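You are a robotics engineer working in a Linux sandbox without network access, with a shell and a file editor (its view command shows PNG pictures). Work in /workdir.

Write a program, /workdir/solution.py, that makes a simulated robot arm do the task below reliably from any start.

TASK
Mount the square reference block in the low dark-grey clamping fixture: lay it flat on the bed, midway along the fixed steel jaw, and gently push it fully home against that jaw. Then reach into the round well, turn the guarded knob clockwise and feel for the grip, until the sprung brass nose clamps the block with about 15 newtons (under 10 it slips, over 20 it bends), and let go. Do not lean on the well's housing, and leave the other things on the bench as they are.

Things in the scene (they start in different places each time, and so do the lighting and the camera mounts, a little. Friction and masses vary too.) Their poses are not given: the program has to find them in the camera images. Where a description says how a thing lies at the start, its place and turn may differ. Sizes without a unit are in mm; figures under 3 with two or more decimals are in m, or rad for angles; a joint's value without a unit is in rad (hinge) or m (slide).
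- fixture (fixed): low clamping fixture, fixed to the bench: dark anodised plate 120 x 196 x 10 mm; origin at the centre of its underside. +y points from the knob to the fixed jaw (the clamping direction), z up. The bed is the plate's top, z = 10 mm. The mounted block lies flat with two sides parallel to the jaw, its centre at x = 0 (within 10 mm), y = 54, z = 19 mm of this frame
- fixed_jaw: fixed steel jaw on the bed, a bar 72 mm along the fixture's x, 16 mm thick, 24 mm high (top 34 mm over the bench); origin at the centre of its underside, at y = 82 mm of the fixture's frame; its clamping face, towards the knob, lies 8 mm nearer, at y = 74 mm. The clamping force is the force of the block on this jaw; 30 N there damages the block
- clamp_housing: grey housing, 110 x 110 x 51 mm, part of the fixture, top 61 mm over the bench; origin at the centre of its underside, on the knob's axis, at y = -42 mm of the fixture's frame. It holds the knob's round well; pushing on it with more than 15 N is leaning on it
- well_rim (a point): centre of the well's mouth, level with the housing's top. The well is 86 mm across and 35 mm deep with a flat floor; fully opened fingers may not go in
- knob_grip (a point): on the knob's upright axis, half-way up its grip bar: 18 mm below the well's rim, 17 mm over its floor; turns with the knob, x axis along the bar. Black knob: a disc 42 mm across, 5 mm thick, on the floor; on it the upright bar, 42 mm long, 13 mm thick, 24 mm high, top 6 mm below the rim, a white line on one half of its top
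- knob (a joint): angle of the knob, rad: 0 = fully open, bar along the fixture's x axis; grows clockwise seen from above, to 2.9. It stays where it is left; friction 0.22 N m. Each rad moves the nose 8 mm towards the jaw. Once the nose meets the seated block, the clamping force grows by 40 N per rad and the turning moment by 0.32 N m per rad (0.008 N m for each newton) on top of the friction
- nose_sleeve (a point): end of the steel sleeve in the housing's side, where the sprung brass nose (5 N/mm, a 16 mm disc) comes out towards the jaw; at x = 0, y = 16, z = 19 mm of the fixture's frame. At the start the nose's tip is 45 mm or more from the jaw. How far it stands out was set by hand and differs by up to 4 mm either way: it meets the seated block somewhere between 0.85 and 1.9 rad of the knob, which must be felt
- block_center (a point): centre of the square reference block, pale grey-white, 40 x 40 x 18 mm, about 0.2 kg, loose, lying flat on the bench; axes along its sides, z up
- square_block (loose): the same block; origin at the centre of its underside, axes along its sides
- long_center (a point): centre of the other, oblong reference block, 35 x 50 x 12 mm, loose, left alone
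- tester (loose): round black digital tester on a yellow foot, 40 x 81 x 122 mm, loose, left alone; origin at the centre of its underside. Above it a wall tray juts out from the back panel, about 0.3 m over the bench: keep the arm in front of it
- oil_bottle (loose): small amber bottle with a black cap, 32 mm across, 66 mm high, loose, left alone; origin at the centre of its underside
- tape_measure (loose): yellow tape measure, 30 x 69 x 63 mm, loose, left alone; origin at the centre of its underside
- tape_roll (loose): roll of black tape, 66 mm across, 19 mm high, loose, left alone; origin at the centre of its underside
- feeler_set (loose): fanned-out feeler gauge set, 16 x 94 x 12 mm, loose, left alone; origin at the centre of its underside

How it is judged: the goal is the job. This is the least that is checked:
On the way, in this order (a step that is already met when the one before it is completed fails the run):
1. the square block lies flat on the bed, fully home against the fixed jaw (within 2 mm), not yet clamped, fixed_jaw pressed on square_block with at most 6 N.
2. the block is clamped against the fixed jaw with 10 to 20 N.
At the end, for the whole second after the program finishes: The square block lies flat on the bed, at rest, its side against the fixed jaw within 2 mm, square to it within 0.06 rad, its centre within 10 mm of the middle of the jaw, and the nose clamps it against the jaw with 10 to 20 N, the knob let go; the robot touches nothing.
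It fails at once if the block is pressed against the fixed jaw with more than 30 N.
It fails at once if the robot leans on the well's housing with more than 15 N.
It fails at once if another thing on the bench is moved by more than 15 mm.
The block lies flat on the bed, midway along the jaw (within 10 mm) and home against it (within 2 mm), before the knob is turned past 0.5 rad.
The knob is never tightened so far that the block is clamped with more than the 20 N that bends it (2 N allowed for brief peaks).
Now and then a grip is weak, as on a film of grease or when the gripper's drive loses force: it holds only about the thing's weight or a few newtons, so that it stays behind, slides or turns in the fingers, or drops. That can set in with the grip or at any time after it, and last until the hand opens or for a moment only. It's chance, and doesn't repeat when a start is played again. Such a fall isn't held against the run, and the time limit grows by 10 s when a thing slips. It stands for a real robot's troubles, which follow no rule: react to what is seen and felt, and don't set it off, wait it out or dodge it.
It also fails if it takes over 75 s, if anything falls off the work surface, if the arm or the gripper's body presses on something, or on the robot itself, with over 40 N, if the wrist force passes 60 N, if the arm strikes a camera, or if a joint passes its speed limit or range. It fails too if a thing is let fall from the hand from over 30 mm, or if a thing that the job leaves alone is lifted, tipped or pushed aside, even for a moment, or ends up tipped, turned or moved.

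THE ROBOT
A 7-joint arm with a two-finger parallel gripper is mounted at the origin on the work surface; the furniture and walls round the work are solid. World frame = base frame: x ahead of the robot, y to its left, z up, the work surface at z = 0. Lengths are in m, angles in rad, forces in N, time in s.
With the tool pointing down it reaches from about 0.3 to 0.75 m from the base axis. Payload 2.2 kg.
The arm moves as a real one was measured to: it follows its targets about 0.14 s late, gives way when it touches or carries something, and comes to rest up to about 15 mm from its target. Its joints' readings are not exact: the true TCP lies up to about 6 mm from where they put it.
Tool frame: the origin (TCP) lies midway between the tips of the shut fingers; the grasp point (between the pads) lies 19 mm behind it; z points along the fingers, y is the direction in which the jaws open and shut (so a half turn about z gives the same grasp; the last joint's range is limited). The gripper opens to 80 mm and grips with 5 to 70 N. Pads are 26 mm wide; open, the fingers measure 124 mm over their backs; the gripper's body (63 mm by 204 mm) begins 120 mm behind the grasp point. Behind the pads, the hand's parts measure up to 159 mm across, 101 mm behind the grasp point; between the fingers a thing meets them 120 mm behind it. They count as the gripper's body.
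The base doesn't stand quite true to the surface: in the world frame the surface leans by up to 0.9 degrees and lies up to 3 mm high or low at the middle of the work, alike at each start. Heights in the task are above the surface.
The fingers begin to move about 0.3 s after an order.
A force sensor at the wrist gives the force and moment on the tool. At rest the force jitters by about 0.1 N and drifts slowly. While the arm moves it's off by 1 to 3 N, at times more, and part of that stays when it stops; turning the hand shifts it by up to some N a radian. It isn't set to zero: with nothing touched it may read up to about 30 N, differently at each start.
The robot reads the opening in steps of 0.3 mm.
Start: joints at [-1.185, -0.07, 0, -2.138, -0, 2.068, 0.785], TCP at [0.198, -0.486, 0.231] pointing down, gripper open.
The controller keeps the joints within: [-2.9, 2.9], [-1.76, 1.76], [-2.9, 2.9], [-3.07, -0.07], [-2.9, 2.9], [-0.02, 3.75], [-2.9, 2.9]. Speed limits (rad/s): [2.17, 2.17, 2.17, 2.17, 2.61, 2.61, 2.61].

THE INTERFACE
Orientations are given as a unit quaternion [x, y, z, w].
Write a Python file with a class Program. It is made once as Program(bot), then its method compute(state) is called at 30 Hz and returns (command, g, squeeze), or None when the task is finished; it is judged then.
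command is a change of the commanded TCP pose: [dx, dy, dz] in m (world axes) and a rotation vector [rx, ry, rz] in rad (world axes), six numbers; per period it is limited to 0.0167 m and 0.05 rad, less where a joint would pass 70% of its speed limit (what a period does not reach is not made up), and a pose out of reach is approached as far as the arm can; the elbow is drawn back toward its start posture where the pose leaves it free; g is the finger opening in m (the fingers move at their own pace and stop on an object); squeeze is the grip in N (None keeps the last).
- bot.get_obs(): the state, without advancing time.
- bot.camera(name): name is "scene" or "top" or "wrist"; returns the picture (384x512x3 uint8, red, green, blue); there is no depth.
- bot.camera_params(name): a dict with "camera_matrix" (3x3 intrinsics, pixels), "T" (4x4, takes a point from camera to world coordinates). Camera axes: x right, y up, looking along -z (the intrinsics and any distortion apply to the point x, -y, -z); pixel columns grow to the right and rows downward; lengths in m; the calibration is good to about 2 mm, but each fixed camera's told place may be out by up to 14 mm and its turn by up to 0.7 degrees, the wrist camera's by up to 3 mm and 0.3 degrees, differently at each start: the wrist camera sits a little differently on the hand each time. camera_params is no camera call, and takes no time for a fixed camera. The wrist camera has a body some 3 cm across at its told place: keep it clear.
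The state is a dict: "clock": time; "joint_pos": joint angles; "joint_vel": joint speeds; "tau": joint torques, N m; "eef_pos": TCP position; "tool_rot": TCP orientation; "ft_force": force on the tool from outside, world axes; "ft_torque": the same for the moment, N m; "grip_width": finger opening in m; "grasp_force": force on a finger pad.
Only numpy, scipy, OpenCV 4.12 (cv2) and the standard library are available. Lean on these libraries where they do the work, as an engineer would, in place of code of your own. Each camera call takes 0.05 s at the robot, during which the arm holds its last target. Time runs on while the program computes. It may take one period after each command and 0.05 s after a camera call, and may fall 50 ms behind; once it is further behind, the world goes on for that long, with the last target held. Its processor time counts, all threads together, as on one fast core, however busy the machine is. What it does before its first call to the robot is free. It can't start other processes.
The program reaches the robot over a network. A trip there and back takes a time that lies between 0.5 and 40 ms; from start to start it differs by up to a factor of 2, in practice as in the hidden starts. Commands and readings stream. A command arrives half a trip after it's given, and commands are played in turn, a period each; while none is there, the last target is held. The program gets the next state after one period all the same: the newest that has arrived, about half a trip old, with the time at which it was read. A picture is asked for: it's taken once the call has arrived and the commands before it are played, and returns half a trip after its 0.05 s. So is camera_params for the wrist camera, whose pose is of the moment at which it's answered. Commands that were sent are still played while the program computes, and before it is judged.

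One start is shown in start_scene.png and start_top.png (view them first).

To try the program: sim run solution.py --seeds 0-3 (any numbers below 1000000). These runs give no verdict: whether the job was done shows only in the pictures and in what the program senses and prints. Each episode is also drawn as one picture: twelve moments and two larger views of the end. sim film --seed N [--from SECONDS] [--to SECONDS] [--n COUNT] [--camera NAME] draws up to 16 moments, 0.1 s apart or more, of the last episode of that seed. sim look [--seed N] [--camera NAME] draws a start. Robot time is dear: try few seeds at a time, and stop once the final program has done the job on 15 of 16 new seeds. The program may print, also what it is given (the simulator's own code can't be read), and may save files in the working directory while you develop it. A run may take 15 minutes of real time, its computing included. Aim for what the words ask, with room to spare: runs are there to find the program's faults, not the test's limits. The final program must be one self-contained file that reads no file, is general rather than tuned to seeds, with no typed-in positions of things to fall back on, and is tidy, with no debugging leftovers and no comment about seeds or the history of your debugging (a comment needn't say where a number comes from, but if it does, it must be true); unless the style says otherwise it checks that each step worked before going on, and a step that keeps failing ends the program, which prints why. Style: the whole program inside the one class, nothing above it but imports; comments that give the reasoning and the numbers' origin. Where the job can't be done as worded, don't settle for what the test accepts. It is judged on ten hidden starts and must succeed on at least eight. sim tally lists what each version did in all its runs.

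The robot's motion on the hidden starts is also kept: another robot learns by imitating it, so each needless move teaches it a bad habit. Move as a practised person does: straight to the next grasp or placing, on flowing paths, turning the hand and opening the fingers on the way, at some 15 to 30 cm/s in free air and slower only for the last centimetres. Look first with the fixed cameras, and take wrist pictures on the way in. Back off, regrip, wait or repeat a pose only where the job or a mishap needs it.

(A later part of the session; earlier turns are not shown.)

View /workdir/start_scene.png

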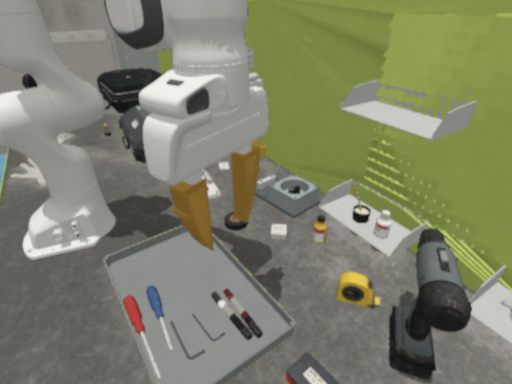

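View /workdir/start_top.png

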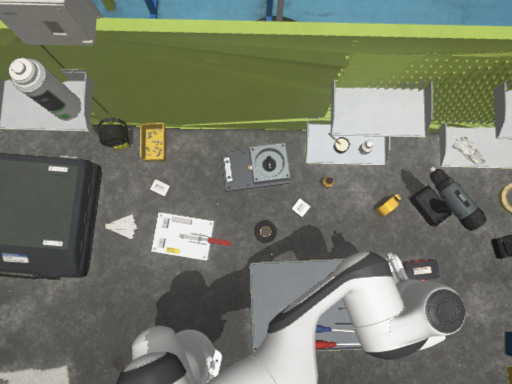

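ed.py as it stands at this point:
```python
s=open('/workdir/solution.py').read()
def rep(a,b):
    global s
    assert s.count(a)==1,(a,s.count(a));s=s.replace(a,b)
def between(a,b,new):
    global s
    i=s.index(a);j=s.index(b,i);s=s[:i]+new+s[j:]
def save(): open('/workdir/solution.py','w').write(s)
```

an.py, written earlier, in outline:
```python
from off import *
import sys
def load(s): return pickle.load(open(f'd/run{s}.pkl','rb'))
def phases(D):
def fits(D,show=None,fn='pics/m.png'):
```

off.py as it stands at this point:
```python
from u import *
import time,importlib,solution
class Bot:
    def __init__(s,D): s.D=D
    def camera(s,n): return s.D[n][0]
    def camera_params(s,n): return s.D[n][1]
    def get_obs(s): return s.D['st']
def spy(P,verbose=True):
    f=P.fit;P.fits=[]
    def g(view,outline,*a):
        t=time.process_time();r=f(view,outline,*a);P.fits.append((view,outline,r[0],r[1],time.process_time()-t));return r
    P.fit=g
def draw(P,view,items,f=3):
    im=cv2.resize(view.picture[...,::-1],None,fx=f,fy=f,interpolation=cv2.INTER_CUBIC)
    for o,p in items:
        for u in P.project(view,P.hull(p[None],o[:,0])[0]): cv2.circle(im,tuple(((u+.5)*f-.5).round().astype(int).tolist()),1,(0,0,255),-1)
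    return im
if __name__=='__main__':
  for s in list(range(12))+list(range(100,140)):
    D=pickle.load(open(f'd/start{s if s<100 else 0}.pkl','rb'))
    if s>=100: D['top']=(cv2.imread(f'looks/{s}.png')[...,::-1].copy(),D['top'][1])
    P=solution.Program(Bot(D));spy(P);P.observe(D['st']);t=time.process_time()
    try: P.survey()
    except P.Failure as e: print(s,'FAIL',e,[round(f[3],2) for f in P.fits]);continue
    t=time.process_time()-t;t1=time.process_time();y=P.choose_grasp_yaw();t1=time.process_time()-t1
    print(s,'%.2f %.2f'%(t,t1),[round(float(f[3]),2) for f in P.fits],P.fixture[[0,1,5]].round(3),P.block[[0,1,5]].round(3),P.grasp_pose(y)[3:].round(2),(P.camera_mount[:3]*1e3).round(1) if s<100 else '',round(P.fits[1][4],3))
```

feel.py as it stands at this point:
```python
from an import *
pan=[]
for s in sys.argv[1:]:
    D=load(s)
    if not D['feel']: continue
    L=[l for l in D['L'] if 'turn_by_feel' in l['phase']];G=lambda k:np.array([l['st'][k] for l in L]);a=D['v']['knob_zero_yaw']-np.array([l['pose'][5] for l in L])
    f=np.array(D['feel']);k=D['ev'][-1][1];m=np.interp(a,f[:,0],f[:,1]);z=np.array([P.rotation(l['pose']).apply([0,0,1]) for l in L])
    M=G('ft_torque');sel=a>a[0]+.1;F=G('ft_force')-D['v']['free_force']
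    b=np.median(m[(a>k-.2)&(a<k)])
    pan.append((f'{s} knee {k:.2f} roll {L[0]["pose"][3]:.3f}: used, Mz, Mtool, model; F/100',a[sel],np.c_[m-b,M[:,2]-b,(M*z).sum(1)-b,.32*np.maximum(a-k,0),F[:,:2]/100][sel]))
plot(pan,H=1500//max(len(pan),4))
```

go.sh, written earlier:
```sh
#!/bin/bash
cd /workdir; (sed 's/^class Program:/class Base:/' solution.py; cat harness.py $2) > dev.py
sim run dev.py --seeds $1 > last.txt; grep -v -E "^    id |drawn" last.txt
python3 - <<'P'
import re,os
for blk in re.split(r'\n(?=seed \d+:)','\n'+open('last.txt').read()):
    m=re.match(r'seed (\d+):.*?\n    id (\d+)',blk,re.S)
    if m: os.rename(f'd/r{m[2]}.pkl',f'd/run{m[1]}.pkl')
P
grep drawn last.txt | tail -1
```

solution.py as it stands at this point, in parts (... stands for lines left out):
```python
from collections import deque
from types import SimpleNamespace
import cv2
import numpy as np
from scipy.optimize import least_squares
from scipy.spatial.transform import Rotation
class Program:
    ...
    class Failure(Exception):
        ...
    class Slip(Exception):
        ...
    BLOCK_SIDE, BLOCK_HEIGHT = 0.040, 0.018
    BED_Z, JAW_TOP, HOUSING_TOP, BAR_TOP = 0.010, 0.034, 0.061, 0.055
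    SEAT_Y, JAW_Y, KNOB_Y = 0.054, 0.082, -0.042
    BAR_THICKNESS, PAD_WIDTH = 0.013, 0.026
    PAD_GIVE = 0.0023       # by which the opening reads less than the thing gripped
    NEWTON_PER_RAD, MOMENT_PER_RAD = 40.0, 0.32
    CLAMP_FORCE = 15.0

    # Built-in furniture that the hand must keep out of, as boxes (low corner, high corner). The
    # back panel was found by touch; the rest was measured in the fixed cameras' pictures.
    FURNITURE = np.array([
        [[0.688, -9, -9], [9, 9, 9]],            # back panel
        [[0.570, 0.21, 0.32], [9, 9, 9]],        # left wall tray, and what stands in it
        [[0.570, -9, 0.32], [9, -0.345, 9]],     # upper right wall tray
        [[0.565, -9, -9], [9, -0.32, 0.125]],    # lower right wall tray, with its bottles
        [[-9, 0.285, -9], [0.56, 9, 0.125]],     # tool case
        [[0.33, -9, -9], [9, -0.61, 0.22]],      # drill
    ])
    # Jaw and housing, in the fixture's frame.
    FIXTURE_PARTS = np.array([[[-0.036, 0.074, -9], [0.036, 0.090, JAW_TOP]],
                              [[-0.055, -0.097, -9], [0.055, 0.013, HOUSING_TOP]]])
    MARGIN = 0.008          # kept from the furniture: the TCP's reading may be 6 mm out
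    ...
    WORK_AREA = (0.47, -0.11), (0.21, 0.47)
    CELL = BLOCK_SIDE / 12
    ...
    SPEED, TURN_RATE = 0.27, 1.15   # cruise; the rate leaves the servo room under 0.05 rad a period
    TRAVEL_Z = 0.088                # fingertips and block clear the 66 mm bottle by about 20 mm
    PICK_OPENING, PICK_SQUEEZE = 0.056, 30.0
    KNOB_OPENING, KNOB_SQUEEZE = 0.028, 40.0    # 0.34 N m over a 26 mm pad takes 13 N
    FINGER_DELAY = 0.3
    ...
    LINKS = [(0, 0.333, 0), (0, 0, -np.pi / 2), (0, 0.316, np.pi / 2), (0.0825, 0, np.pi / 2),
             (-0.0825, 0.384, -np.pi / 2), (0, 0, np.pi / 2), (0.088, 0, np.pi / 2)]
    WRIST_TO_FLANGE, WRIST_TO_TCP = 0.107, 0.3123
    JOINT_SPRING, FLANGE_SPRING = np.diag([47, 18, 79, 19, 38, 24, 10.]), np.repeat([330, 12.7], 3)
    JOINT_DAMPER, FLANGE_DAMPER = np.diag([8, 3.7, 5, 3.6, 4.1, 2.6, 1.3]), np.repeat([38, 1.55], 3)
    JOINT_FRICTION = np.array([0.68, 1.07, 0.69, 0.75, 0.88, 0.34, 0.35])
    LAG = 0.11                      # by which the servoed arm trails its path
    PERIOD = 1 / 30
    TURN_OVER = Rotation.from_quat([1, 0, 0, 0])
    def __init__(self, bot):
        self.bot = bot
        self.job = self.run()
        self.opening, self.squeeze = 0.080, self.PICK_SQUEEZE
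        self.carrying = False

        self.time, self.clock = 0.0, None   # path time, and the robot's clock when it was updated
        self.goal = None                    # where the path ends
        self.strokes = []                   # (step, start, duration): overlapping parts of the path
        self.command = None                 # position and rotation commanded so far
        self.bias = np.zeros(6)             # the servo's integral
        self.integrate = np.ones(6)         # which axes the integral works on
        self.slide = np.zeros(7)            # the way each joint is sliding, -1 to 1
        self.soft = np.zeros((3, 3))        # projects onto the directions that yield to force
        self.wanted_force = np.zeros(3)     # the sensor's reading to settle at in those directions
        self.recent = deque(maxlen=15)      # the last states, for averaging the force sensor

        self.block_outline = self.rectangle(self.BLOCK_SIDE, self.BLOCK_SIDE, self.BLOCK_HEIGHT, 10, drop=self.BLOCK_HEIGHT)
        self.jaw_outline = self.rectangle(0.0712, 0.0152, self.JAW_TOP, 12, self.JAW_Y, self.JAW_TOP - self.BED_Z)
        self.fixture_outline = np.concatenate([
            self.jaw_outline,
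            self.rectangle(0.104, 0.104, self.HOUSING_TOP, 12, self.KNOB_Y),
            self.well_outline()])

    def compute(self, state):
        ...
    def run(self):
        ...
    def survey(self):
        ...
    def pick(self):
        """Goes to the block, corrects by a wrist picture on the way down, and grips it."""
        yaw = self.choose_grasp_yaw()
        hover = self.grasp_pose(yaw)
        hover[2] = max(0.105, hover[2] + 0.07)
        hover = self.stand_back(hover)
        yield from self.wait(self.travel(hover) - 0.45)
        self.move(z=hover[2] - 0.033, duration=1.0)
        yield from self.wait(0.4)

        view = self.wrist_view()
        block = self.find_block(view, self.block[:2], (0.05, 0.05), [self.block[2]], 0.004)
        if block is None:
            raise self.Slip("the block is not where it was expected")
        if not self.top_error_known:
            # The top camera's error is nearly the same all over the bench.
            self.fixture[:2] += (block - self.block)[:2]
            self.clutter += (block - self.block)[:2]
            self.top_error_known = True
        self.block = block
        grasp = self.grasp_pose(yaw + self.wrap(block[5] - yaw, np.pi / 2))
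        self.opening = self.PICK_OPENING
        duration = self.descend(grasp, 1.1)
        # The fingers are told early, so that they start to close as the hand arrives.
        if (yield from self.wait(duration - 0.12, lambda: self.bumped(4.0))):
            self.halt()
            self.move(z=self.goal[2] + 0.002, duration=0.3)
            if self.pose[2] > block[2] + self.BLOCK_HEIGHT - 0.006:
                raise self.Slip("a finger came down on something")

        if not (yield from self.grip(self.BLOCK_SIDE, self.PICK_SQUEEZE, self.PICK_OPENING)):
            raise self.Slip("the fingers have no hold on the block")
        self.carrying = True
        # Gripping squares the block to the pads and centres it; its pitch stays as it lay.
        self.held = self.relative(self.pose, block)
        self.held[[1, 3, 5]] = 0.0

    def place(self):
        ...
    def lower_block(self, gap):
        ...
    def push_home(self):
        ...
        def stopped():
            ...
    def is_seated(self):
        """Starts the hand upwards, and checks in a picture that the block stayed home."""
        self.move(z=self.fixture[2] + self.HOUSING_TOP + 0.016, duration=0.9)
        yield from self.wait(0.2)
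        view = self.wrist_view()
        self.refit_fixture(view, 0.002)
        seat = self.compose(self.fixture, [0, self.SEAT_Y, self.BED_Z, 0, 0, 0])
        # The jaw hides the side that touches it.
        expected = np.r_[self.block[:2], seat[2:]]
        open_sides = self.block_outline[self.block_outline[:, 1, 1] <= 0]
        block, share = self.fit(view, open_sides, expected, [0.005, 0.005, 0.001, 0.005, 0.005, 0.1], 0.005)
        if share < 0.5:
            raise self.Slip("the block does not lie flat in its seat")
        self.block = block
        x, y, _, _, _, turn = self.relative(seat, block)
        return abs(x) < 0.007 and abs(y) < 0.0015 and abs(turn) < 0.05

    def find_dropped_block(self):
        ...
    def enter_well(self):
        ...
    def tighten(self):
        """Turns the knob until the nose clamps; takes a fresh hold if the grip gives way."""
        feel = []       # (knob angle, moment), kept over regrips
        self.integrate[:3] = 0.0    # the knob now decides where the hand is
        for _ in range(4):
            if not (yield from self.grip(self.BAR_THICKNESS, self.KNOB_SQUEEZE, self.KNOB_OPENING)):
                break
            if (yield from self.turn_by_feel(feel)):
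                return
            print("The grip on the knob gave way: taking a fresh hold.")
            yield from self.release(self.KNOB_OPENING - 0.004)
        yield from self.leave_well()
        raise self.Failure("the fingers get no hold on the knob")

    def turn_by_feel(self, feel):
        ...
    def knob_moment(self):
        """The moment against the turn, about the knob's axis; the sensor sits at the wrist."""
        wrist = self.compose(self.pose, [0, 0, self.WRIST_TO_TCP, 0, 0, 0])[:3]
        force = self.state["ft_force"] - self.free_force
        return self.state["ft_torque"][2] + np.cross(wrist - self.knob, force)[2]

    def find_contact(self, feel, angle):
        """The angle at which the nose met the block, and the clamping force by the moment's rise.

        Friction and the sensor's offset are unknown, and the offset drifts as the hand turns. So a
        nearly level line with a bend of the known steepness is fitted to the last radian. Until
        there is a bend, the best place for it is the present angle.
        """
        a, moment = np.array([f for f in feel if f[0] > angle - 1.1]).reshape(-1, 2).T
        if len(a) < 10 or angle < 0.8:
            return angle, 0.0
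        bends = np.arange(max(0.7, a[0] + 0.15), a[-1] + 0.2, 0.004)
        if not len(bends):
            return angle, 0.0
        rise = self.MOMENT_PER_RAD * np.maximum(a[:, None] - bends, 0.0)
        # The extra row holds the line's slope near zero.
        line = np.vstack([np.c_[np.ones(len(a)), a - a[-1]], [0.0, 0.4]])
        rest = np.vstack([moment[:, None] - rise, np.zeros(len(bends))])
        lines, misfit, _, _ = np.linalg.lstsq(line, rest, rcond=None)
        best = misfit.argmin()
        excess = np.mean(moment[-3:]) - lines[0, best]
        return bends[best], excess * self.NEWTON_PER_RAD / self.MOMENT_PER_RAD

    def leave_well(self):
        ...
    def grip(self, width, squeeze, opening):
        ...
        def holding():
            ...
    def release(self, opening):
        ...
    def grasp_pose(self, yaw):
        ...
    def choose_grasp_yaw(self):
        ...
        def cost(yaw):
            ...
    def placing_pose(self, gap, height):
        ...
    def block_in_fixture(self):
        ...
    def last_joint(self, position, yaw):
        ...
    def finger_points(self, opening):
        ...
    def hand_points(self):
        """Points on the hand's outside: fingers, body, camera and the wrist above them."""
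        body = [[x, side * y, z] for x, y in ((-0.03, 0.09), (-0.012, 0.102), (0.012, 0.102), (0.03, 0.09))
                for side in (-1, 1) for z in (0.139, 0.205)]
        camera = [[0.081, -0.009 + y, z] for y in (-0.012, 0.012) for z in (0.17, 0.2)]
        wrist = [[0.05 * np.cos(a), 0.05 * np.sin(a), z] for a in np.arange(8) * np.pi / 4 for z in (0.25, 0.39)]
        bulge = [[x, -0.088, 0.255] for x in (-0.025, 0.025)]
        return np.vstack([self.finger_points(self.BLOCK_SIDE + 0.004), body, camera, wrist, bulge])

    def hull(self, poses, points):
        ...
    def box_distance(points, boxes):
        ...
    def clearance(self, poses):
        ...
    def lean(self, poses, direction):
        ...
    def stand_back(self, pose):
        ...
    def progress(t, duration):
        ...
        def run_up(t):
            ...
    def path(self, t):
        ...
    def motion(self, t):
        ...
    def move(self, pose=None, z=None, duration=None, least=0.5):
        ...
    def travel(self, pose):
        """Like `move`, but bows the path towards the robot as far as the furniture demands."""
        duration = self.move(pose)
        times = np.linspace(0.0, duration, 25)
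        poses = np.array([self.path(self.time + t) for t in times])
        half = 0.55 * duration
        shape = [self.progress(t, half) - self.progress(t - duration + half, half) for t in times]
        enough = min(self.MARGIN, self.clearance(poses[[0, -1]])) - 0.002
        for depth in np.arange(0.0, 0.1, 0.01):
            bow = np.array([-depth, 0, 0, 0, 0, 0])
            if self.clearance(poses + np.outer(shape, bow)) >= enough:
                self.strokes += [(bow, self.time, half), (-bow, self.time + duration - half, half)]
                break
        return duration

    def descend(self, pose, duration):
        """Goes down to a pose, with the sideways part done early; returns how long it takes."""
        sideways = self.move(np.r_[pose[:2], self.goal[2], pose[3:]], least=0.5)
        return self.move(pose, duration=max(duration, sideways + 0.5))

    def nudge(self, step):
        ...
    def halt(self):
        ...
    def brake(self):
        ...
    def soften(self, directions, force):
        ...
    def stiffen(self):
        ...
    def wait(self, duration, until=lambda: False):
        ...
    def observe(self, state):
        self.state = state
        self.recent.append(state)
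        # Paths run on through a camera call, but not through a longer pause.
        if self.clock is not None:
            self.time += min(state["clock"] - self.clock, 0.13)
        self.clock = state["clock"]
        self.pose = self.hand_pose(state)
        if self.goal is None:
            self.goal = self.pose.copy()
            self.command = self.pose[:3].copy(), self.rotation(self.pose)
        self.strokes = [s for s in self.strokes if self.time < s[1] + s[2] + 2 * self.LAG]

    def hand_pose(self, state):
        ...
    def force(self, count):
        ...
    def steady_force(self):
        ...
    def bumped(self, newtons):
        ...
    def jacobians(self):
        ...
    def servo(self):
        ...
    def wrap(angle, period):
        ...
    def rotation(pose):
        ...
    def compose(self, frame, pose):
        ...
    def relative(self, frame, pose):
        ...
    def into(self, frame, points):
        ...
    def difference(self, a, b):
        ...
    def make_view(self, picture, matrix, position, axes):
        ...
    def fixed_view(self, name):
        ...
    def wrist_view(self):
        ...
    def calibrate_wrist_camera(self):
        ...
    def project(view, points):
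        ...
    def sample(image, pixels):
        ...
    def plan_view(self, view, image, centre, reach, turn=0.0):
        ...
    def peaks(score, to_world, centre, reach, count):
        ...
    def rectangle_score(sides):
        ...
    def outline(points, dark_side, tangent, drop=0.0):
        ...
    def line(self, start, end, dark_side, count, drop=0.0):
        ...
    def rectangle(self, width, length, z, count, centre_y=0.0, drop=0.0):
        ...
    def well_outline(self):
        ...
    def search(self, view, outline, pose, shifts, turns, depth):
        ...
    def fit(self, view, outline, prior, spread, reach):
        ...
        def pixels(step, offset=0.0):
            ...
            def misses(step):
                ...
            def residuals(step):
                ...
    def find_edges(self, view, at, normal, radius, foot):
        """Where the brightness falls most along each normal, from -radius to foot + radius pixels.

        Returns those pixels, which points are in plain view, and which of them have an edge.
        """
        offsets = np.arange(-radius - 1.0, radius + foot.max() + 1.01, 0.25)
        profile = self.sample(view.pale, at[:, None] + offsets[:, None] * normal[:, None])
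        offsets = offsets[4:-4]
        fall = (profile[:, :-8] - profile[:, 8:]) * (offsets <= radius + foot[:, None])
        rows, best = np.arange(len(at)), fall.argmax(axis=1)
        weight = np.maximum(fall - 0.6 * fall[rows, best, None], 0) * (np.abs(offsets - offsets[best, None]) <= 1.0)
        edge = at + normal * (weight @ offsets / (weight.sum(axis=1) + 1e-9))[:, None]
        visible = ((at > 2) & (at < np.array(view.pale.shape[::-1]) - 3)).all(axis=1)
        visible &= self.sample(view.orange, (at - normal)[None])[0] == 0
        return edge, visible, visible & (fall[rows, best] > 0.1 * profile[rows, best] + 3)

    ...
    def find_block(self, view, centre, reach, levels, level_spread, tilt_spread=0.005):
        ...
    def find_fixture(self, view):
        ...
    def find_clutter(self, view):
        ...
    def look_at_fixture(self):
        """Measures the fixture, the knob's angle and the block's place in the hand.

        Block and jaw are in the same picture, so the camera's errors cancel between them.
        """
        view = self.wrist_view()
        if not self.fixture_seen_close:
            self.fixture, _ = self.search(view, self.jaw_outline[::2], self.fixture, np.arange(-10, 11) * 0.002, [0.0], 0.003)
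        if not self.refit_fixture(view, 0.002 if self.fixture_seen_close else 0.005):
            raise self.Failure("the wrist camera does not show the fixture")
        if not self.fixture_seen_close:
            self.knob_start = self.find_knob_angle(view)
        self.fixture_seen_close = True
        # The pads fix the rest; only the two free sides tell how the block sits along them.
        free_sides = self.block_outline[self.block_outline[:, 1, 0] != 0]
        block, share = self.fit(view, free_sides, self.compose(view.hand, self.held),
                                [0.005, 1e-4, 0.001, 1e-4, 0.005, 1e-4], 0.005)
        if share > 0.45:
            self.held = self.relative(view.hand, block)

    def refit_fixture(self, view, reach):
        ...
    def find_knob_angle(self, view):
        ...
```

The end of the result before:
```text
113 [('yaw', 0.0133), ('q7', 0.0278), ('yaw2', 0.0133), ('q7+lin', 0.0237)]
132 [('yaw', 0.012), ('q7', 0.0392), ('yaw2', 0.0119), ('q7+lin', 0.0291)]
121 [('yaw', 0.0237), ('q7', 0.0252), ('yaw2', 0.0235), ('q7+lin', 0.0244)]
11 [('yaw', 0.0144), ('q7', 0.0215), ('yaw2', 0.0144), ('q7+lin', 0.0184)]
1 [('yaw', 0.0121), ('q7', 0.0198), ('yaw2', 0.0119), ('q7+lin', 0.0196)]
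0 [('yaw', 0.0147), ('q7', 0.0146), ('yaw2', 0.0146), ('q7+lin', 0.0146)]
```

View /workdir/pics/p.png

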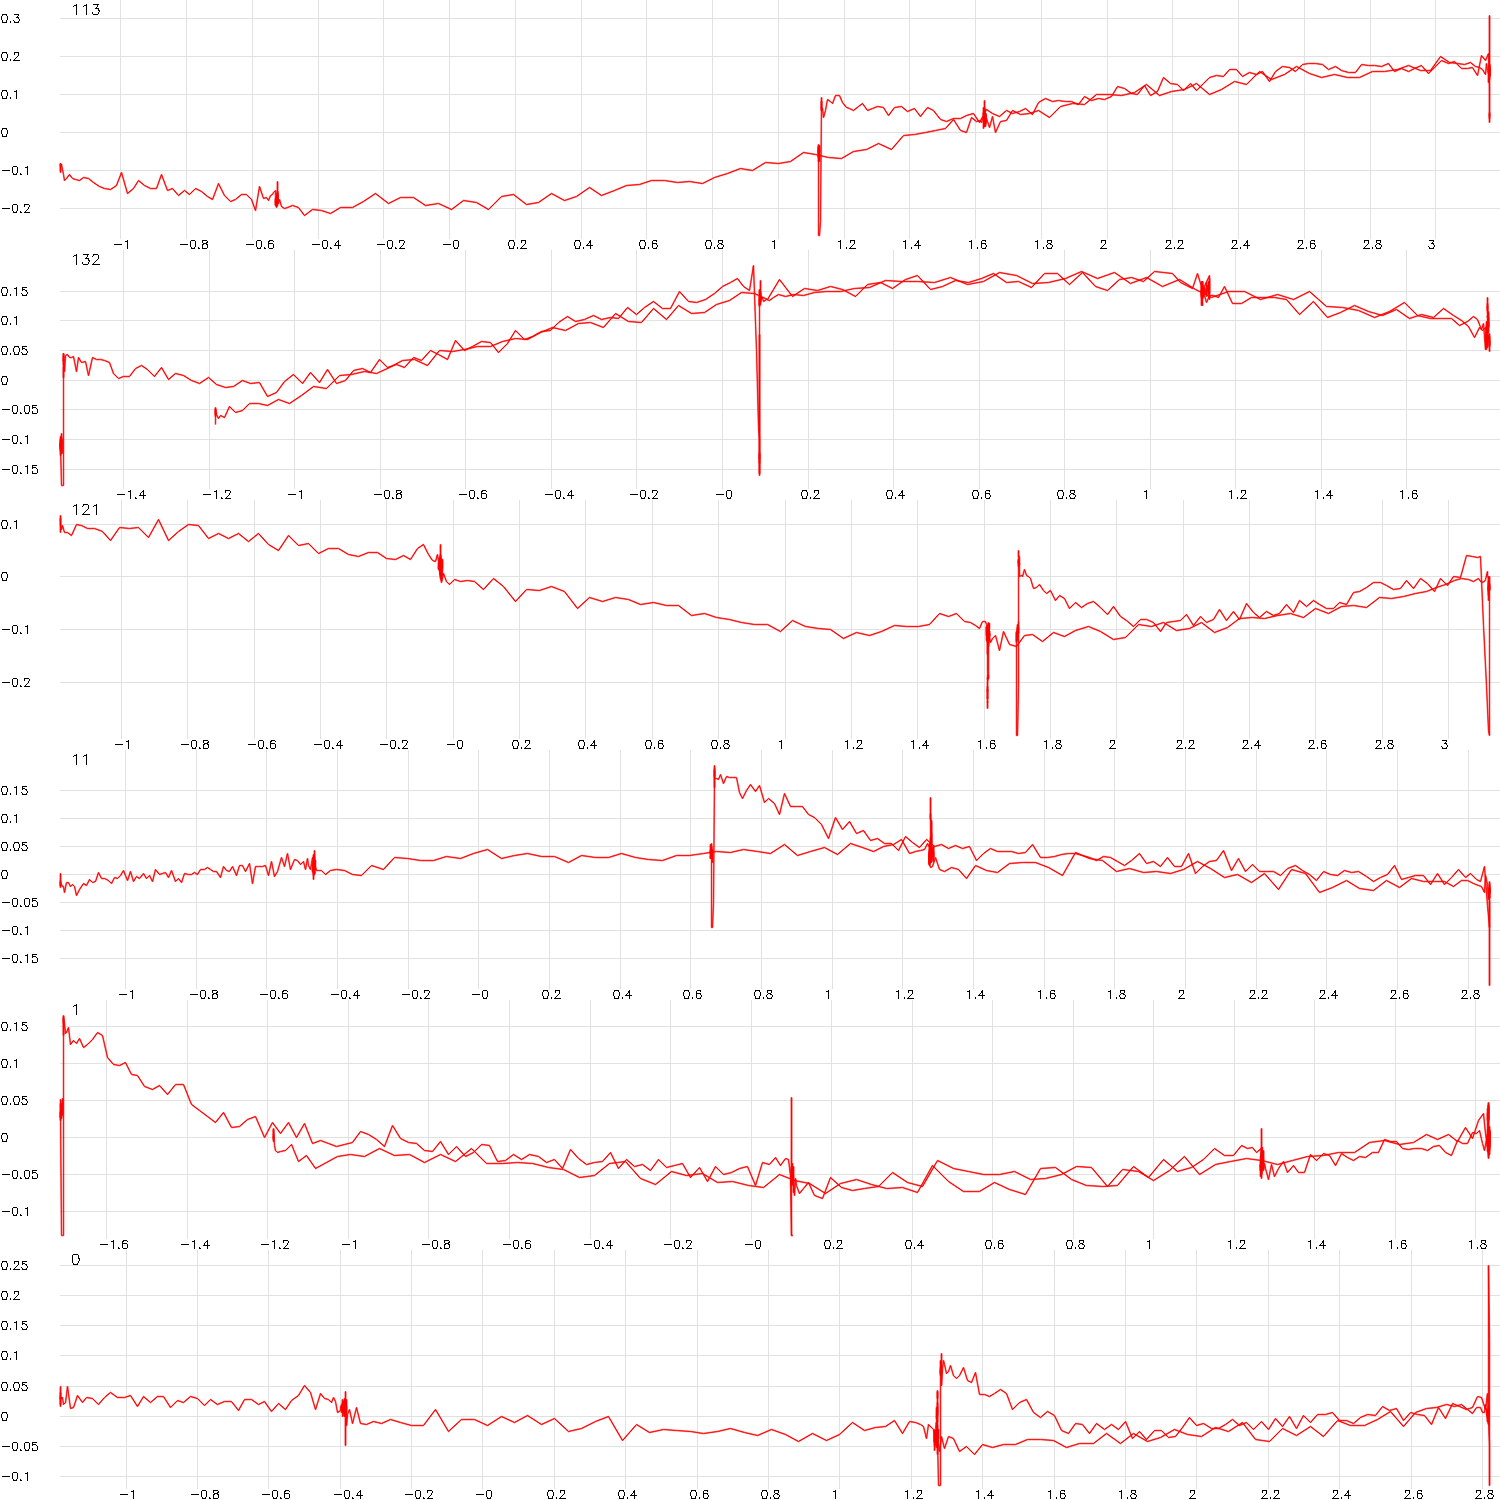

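```bash
cd /workdir; python3 - <<'E'
from ed import *
import ed
rep('[[0.570, 0.21, 0.32], [9, 9, 9]], ','[[0.568, 0.21, 0.33], [9, 9, 9]], ')
rep('[[0.570, -9, 0.32], [9, -0.345, 9]], ','[[0.568, -9, 0.33], [9, -0.345, 9]], ')
rep('-0.088, 0.255]','-0.088, 0.25]')
between('''        """Like `move`, but bows''','''    def descend(''','''        """Like `move`, but draws and leans the hand back from the furniture as far as need be."""
        start_yaw = self.goal[5]
        duration = self.move(pose)
        times = self.time + np.linspace(0.0, duration, 25)
        poses = np.array([self.path(t) for t in times])
        enough = min(self.MARGIN, self.clearance(poses[[0, -1]])) - 0.002
        best, best_room = [], self.clearance(poses)
        ramp = min(0.7, duration / 2)
        yaw = (2 * start_yaw + pose[5]) / 3
        for depth in np.arange(0.008, 0.06, 0.008):
            bow = depth * np.array([-1, 0, 0, -3 * np.sin(yaw), -3 * np.cos(yaw), 0])
            for back in (duration - ramp, ramp):
                if best_room >= enough:
                    break
                strokes = [(bow, self.time, ramp), (-bow, self.time + duration - back, back)]
                shape = [self.progress(t - strokes[0][1], ramp) - self.progress(t - strokes[1][1], back) for t in times]
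                room = self.clearance(poses + np.outer(shape, bow))
                if room > best_room + 0.001:
                    best, best_room = strokes, room
        self.strokes += best
        return duration

''')
rep('''[self.block[2]], 0.004)''','''[self.block[2]],
                                0.001 if self.top_error_known else 0.004)''')
rep('''        expected = np.r_[self.block[:2], seat[2:]]
''','''        expected = self.compose(seat, [self.into(seat, self.block[:3])[0], 0, 0, 0, 0, 0])
''')
rep('[0.005, 0.005, 0.001, 0.005, 0.005, 0.1], 0.005)','[0.003, 0.003, 0.0005, 0.003, 0.003, 0.05], 0.003)')
rep('''        fall = (profile[:, :-8] - profile[:, 8:]) * (offsets <= radius + foot[:, None])
        rows, best = np.arange(len(at)), fall.argmax(axis=1)
''','''        fall = (profile[:, :-8] - profile[:, 8:]) * (offsets <= radius + foot[:, None])
        # Of two edges, the one nearer to where it is expected is the likelier.
        astray = (offsets - np.clip(offsets, 0.0, foot[:, None])) / radius
        rows, best = np.arange(len(at)), (fall * np.exp(-astray ** 2)).argmax(axis=1)
''')
rep('''        self.recent = deque''','''        self.free_moments = []              # (yaw, moment about z) read in free air
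        self.recent = deque''')
rep('''        if self.goal is None:
            self.goal = self.pose.copy()''','''        if self.pose[2] > self.HOUSING_TOP + 0.008:
            self.free_moments.append((self.pose[5], state["ft_torque"][2]))
        if self.goal is None:
            self.goal = self.pose.copy()''')
rep('''        self.integrate[:3] = 0.0 ''','''        # The sensor's offset varies as a sine of the hand's yaw, by as much as the moment to be
        # felt. The turns made on the way here have traced that sine.
        yaws, moments = np.array(self.free_moments).T
        self.moment_offset = np.linalg.lstsq(self.harmonics(yaws), moments, rcond=None)[0]
        self.integrate[:3] = 0.0 ''')
rep('''        return self.state["ft_torque"][2] + np.cross(wrist - self.knob, force)[2]
''','''        offset = self.harmonics(self.pose[5]) @ self.moment_offset
        return self.state["ft_torque"][2] - offset + np.cross(wrist - self.knob, force)[2]

    @staticmethod
    def harmonics(yaw):
        return np.stack([np.ones_like(yaw), np.cos(yaw), np.sin(yaw)], axis=-1)
''')
rep('''        Friction and the sensor's offset are unknown, and the offset drifts as the hand turns. So a
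        nearly level line with a bend of the known steepness is fitted to the last radian. Until
        there is a bend, the best place for it is the present angle.''','''        A nearly level line (friction, and what is left of the sensor's offset) with a bend of the
        known steepness is fitted to the moments of the last 1.2 rad. Until there is a bend, the
        best place for it is the present angle.''')
rep('angle - 1.1]','angle - 1.2]')
rep('[0.0, 0.4]])','[0.0, 1.5]])')
save()
E
cat > t7.py <<'E'
from an import *
pan=[];res=[]
for s in sys.argv[1:]:
    D=load(s);L=D['L'];Q=solution.Program(None);Q.__dict__.update(D['v'])
    i=[k for k,l in enumerate(L) if 'turn_by' in l['phase']]
    if not i: continue
    y,m=np.array([(l['pose'][5],l['st']['ft_torque'][2]) for l in L[:i[0]] if l['pose'][2]>.069]).T
    Q.moment_offset=np.linalg.lstsq(Q.harmonics(y),m,rcond=None)[0]
    def mm(k): Q.pose=L[k]['pose'];Q.state=L[k]['st'];return Q.knob_zero_yaw-Q.pose[5],Q.knob_moment()
    f=np.array([mm(k) for k in range(i[0],i[-1]+8)]);f=f[f[:,0]>f[0,0]+.1]
    k,F=Q.find_contact(list(f[:-12]),f[-13,0]);b=f[f[:,0]<k-.05];a=f[f[:,0]>k+.03]
    print(s,'old %.3f new %.3f  friction %.3f slope %.3f rise slope %.3f; end %.3f -> %.1f N, by angle %.1f'%(D['ev'][-1][1],k,b[:,1].mean(),np.polyfit(*b.T,1)[0],np.polyfit(*a.T,1)[0],f[-12:,1].mean(),(f[-12:,1].mean()-b[-25:,1].mean())/.008,(f[-1,0]-k)*40))
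    res.append(np.c_[f[:,0]-k,f[:,1]-b[-25:,1].mean()])
r=np.vstack(res);e=np.arange(-.6,.4,.04)
print(np.array([[x+.02,r[(r[:,0]>=x)&(r[:,0]<x+.04),1].mean()-.32*max(0,r[(r[:,0]>=x)&(r[:,0]<x+.04),0].mean())] for x in e]).T.round(3))
E
python3 t7.py 0 11 121 103 3 1 113 119 132
cat > t8.py <<'E'
from an import *
for s in sys.argv[1:]:
    D=load(s);Q=solution.Program(None);fx=None
    for f in D['fits']:
        if f['phase']=='refit_fixture': fx=f['pose']
        if f['phase']=='is_seated':
            v=Q.make_view(f['pic'],*f['cam']);seat=Q.compose(fx,[0,.054,.01,0,0,0]);o=Q.block_outline
            p,sh=Q.fit(v,o[o[:,1,1]<=0],Q.compose(seat,[Q.into(seat,f['prior'][:3])[0],0,0,0,0,0]),[0.003, 0.003, 0.0005, 0.003, 0.003, 0.05], 0.003);print(s,Q.relative(seat,p),round(sh,2))
E
python3 t8.py 11 121 103 3 1 5 113 119 132;OMP_NUM_THREADS=1 python3 off.py | sed 's/np.float64//g' | awk '{print $1,$4,$5,$6}' | paste - - - - - -
```

```text
0 old 1.192 new 1.200  friction 0.228 slope -0.004 rise slope 0.268; end 0.332 -> 13.2 N, by angle 14.4
11 old 1.807 new 1.768  friction 0.235 slope 0.002 rise slope 0.268; end 0.356 -> 14.8 N, by angle 16.3
121 old 1.108 new 1.108  friction 0.222 slope 0.016 rise slope 0.323; end 0.349 -> 15.5 N, by angle 14.9
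103 old 1.629 new 1.624  friction 0.234 slope 0.006 rise slope 0.195; end 0.325 -> 11.3 N, by angle 14.2
3 old 1.192 new 1.176  friction 0.230 slope 0.005 rise slope 0.292; end 0.352 -> 15.0 N, by angle 15.5
1 old 1.598 new 1.618  friction 0.236 slope 0.006 rise slope 0.260; end 0.344 -> 13.2 N, by angle 14.1
113 old 1.698 new 1.637  friction 0.231 slope 0.002 rise slope 0.246; end 0.347 -> 14.5 N, by angle 17.1
119 old 1.264 new 1.300  friction 0.233 slope 0.000 rise slope 0.273; end 0.331 -> 12.2 N, by angle 13.4
132 old 1.389 new 1.312  friction 0.231 slope 0.005 rise slope 0.261; end 0.363 -> 16.3 N, by angle 18.0
[[-0.58  -0.54  -0.5   -0.46  -0.42  -0.38  -0.34  -0.3   -0.26  -0.22  -0.18  -0.14  -0.1   -0.06  -0.02   0.02   0.06   0.1    0.14   0.18   0.22   0.26   0.3
   0.34   0.38 ]
 [-0.006 -0.002  0.     0.001 -0.002 -0.    -0.004 -0.002  0.    -0.001 -0.001  0.005  0.002  0.002  0.012  0.012  0.009  0.005  0.002  0.005 -0.003 -0.    -0.003
  -0.009 -0.001]]
11 [ 0.0001 -0.0004 -0.0006  0.     -0.0001  0.0043] 1.0
121 [-0.0003  0.0001 -0.0005  0.      0.0001 -0.0022] 1.0
103 [ 0.0003 -0.0004 -0.0006 -0.0001 -0.0002  0.0041] 1.0
3 [ 0.0005 -0.0001 -0.0001 -0.0001  0.0001  0.0005] 1.0
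1 [ 0.0004 -0.0003 -0.0006 -0.0001 -0.0001 -0.0004] 1.0
5 [ 0.0003 -0.0004 -0.0004 -0.0001 -0.0002 -0.0012] 1.0
5 [-0.0003 -0.0004 -0.0004 -0.0001 -0.0001  0.0003] 1.0
5 [-0.0003 -0.0006 -0.0004 -0.0001 -0.0001  0.0024] 1.0
5 [-0.0003 -0.0003 -0.0003 -0.0001 -0.0001  0.0012] 1.0
113 [ 0.0002 -0.     -0.0008  0.     -0.0002  0.0024] 1.0
119 [-0.0002 -0.0004 -0.0007  0.      0.0001 -0.0044] 1.0
132 [ 0.0008 -0.0004 -0.0007  0.     -0.0003  0.0013] 1.0
0 [1.0, 0.73, 1.0]	1 [1.0, 0.84, 1.0]	2 [1.0, 0.61, 1.0]	3 [1.0, 0.68, 1.0]	4 [1.0, 0.76, 1.0]	5 [1.0, 0.85, 1.0]
6 [1.0, 0.7, 1.0]	7 [1.0, 0.73, 1.0]	8 [1.0, 0.71, 1.0]	9 [1.0, 0.72, 1.0]	10 [1.0, 0.84, 1.0]	11 [1.0, 0.79, 1.0]
100 [1.0, 0.8, 1.0]	101 [1.0, 0.84, 1.0]	102 [1.0, 0.78, 1.0]	103 [1.0, 0.8, 1.0]	104 [1.0, 0.7, 1.0]	105 [1.0, 0.8, 1.0]
106 [1.0, 0.8, 1.0]	107 [1.0, 0.8, 1.0]	108 [1.0, 0.8, 1.0]	109 [1.0, 0.7, 0.97]	110 [1.0, 0.91, 1.0]	111 [1.0, 0.74, 0.97]
112 [1.0, 0.73, 1.0]	113 [1.0, 0.82, 1.0]	114 [1.0, 0.8, 1.0]	115 [1.0, 0.79, 1.0]	116 [1.0, 0.76, 1.0]	117 [1.0, 0.64, 1.0]
118 [1.0, 0.84, 1.0]	119 [1.0, 0.78, 1.0]	120 [1.0, 0.81, 1.0]	121 [1.0, 0.77, 0.9,	122 [1.0, 0.7, 1.0]	123 [1.0, 0.84, 1.0]
124 [1.0, 0.79, 1.0]	125 [1.0, 0.8, 1.0]	126 [1.0, 0.68, 0.97]	127 [1.0, 0.77, 1.0]	128 [1.0, 0.69, 1.0]	129 [1.0, 0.64, 1.0]
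130 [1.0, 0.91, 1.0]	131 [1.0, 0.76, 1.0]	132 [1.0, 0.73, 1.0]	133 [1.0, 0.89, 1.0]	134 [1.0, 0.8, 1.0]	135 [1.0, 0.77, 1.0]
136 [1.0, 0.7, 1.0]	137 [1.0, 0.78, 1.0]	138 [1.0, 0.79, 1.0]	139 [1.0, 0.88, 1.0]
```

```bash
cd /workdir; ./go.sh 3,5,12-19 | grep -v printed; python3 t7.py 3 5 12 13 14 15 16 17 18 19 | head -10
```

```text
seed 3: ran (19.64 s, 0.06 s of it while the program computed)
  peaks (forces smoothed over 0.04 s; joint_speed as a share of its limit): {'wrist_N': 4.9, 'joint_speed': 0.46}
    Contact at 1.17 rad; clamped with 14.8 N by angle, 13.2 N by moment.
seed 5: ran (18.94 s, 0.06 s of it while the program computed)
  peaks (forces smoothed over 0.04 s; joint_speed as a share of its limit): {'wrist_N': 4.56, 'joint_speed': 0.55}
    Contact at 1.01 rad; clamped with 14.9 N by angle, 14.2 N by moment.
seed 12: ran (19.46 s, 0.05 s of it while the program computed)
  peaks (forces smoothed over 0.04 s; joint_speed as a share of its limit): {'wrist_N': 4.18, 'joint_speed': 0.52}
    Contact at 1.54 rad; clamped with 14.9 N by angle, 13.8 N by moment.
seed 13: ran (19.42 s, 0.09 s of it while the program computed)
  peaks (forces smoothed over 0.04 s; joint_speed as a share of its limit): {'wrist_N': 4.16, 'joint_speed': 0.5}
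    Contact at 1.11 rad; clamped with 14.8 N by angle, 13.4 N by moment.
seed 14: ran (21.22 s, 0.06 s of it while the program computed)
  peaks (forces smoothed over 0.04 s; joint_speed as a share of its limit): {'wrist_N': 25.66, 'joint_speed': 0.59}
    Contact at 1.94 rad; clamped with 14.5 N by angle, 11.2 N by moment.
seed 15: ran (21.67 s, 0.08 s of it while the program computed)
  peaks (forces smoothed over 0.04 s; joint_speed as a share of its limit): {'wrist_N': 5.34, 'joint_speed': 0.6}
    Contact at 1.89 rad; clamped with 14.6 N by angle, 13.6 N by moment.
seed 16: ran (18.78 s, 0.09 s of it while the program computed)
  peaks (forces smoothed over 0.04 s; joint_speed as a share of its limit): {'wrist_N': 4.93, 'joint_speed': 0.5}
    Contact at 0.95 rad; clamped with 14.8 N by angle, 13.5 N by moment.
seed 17: ran (19.69 s, 0.07 s of it while the program computed)
  peaks (forces smoothed over 0.04 s; joint_speed as a share of its limit): {'wrist_N': 3.47, 'joint_speed': 0.55}
    Contact at 1.08 rad; clamped with 14.9 N by angle, 13.3 N by moment.
seed 18: ran (19.77 s, 0.06 s of it while the program computed)
  peaks (forces smoothed over 0.04 s; joint_speed as a share of its limit): {'wrist_N': 5.24, 'joint_speed': 0.61}
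    Contact at 0.95 rad; clamped with 14.7 N by angle, 13.5 N by moment.
seed 19: ran (21.78 s, 0.06 s of it while the program computed)
  peaks (forces smoothed over 0.04 s; joint_speed as a share of its limit): {'wrist_N': 4.17, 'joint_speed': 0.57}
    Contact at 1.19 rad; clamped with 14.8 N by angle, 12.1 N by moment.
10 run
seed 19 drawn, picture: /workdir/pics/film_48_19.png
3 old 1.168 new 1.168  friction 0.233 slope -0.001 rise slope 0.284; end 0.345 -> 14.0 N, by angle 14.8
5 old 1.008 new 1.008  friction 0.223 slope -0.007 rise slope 0.297; end 0.341 -> 14.8 N, by angle 14.9
12 old 1.539 new 1.543  friction 0.237 slope -0.000 rise slope 0.250; end 0.341 -> 13.2 N, by angle 14.8
13 old 1.108 new 1.108  friction 0.228 slope 0.002 rise slope 0.295; end 0.343 -> 14.4 N, by angle 14.8
14 old 1.943 new 1.944  friction 0.435 slope -0.006 rise slope 0.098; end 0.498 -> 8.7 N, by angle 14.7
15 old 1.886 new 1.886  friction 0.231 slope -0.008 rise slope 0.283; end 0.332 -> 13.4 N, by angle 14.7
16 old 0.952 new 0.952  friction 0.230 slope -0.002 rise slope 0.244; end 0.330 -> 12.5 N, by angle 14.8
17 old 1.076 new 1.076  friction 0.234 slope -0.015 rise slope 0.264; end 0.337 -> 13.1 N, by angle 14.9
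18 old 0.948 new 0.948  friction 0.229 slope 0.000 rise slope 0.261; end 0.335 -> 13.0 N, by angle 14.7
19 old 1.192 new 1.192  friction 0.229 slope 0.005 rise slope 0.266; end 0.339 -> 13.6 N, by angle 14.8
```

```bash
cd /workdir; python3 an.py 14 | cut -c1-150; cp pics/p.png pics/p0.png; python3 feel.py 14
```

View /workdir/pics/p0.png

```text
0.00  [ 0.1976 -0.4864  0.2313  0.     -0.0003 -1.185 ]
0.29 pick/wait [ 0.1976 -0.4864  0.2313 -0.     -0.0003 -1.185 ]
4.38 pick/grip/wait [ 0.5321  0.0454  0.0064  0.0028 -0.0006  0.9927]
5.02 place/wait [ 0.5324  0.0441  0.0039 -0.0009  0.0026  0.9897]
6.78 place/lower_block/wait [ 0.4705 -0.1674  0.0821 -0.0009  0.0041  1.7941]
8.38 place/push_home/wait [ 0.4505 -0.1719  0.0147  0.0005 -0.0005  1.7842]
9.94 place/wait [ 0.4523 -0.17    0.0132 -0.0025 -0.0005  1.7859]
10.41 is_seated/wait [ 0.4521 -0.1695  0.0133 -0.0018 -0.0016  1.7862]
10.61 enter_well/wait [ 0.4515 -0.1687  0.0185  0.0001 -0.0041  1.7868]
14.11 tighten/grip/wait [ 0.4727 -0.261   0.0427  0.0016  0.0013 -0.4791]
14.78 tighten/turn_by_feel [ 0.4716 -0.2551  0.0397  0.0045  0.0089 -0.4689]
18.48 leave_well/release/wait [ 0.4906 -0.2454  0.0399  0.0076  0.0011 -2.0957]
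18.94 leave_well/wait [ 0.4859 -0.2533  0.0404  0.001  -0.0084 -2.112 ]
19.88  [ 0.4665 -0.2599  0.0961 -0.0148 -0.0021 -2.1136]
0.00 calibrate_wrist_camera 64 [ 0.1957 -0.4866  0.2323 -0.0001  0.0001 -1.1849] share 1.00 rel 
0.00 find_fixture 128 [ 0.4812 -0.2191  0.0005 -0.0001 -0.0003  0.224 ] share 0.80 rel 
0.00 find_block 40 [ 0.5271  0.0638  0.     -0.     -0.0003  1.0043] share 1.00 rel 
3.38 find_block 40 [0.5322 0.0447 0.0003 0.0001 0.0002 0.9917] share 1.00 rel [-0.0121 -0.0146 -0.0965 -0.0024  0.0011 -0.0088]
6.88 refit_fixture 128 [ 0.4623 -0.2212  0.0008  0.0052 -0.0011  0.2142] share 0.60 rel 
6.88 look_at_fixture 20 [ 0.4704 -0.1667  0.0794 -0.0014  0.0003  1.7932] share 1.00 rel 
10.71 refit_fixture 128 [ 0.463  -0.2214  0.0006  0.0053 -0.0011  0.2118] share 0.43 rel 
10.71 is_seated 30 [ 0.4518 -0.169   0.0104  0.0052 -0.0012  0.2099] share 0.97 rel 
0.6900000000000008
```

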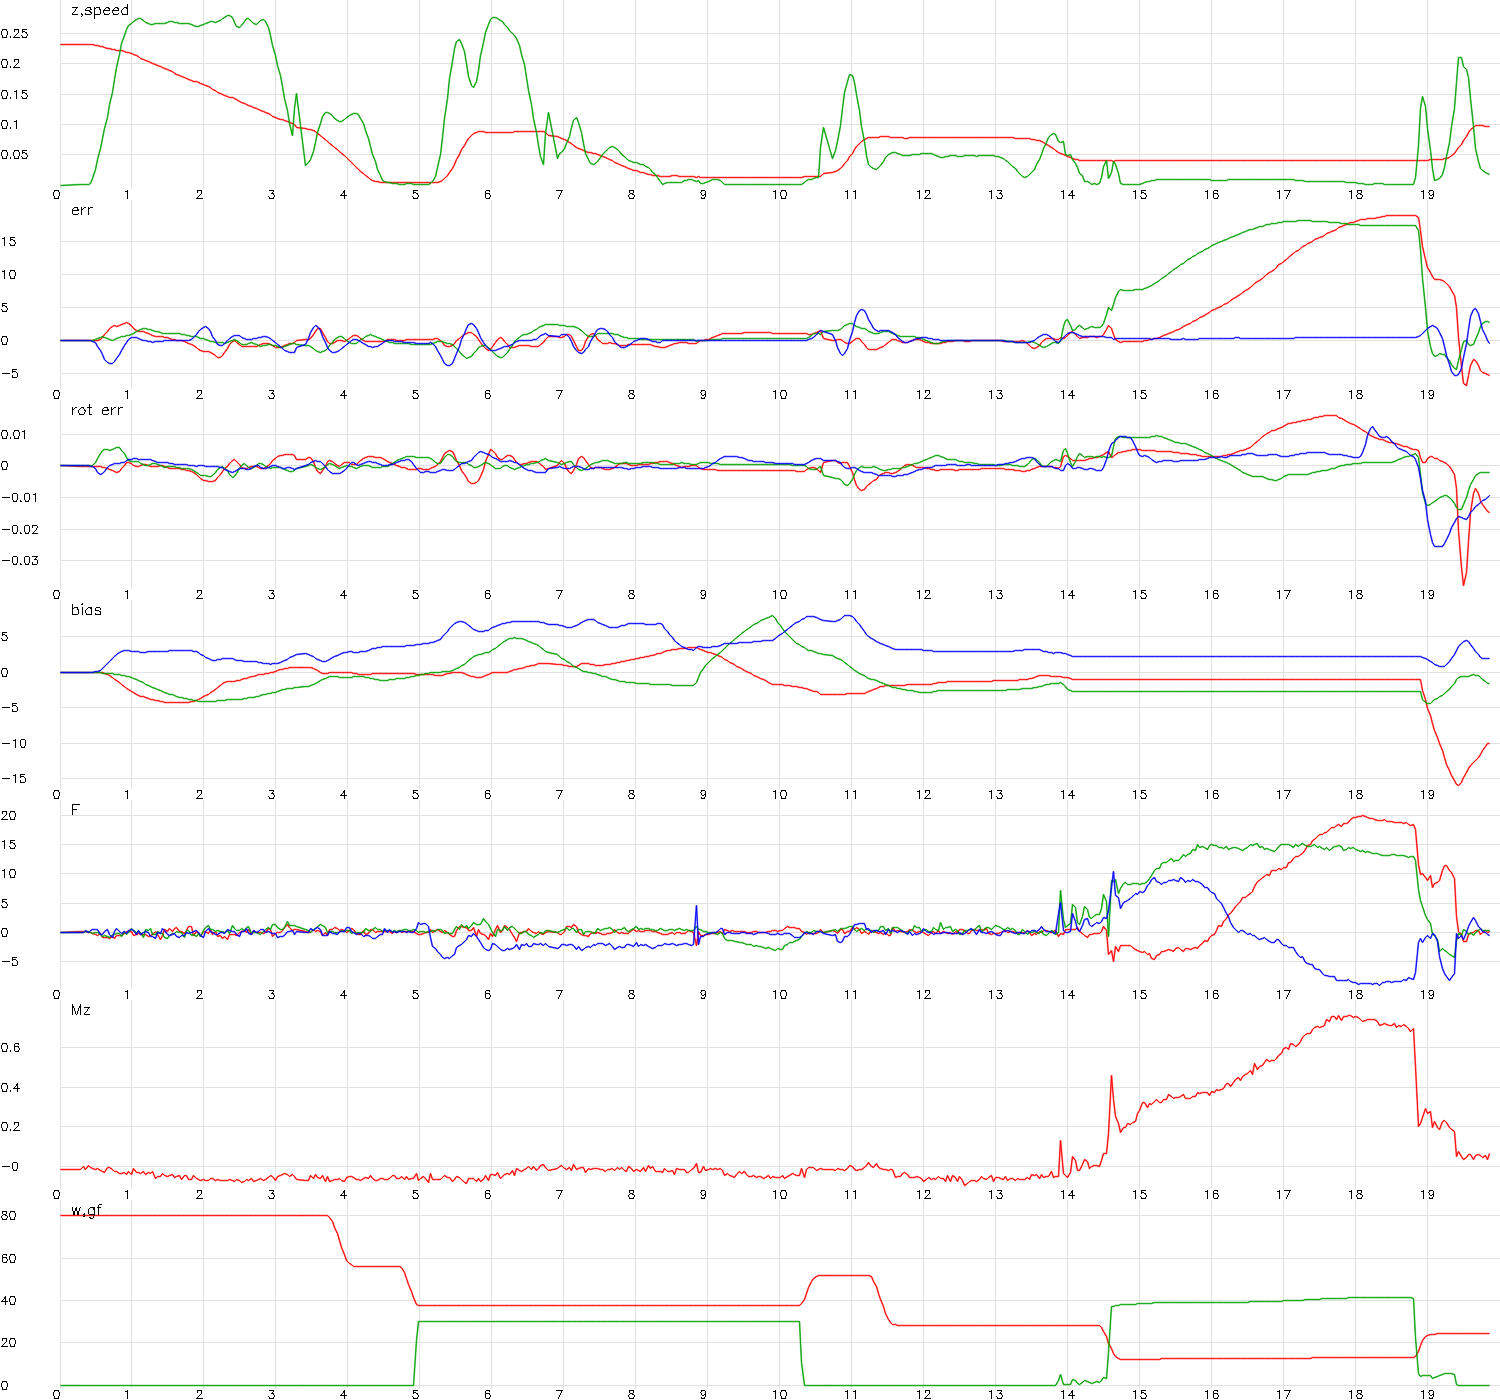

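View /workdir/pics/m.png

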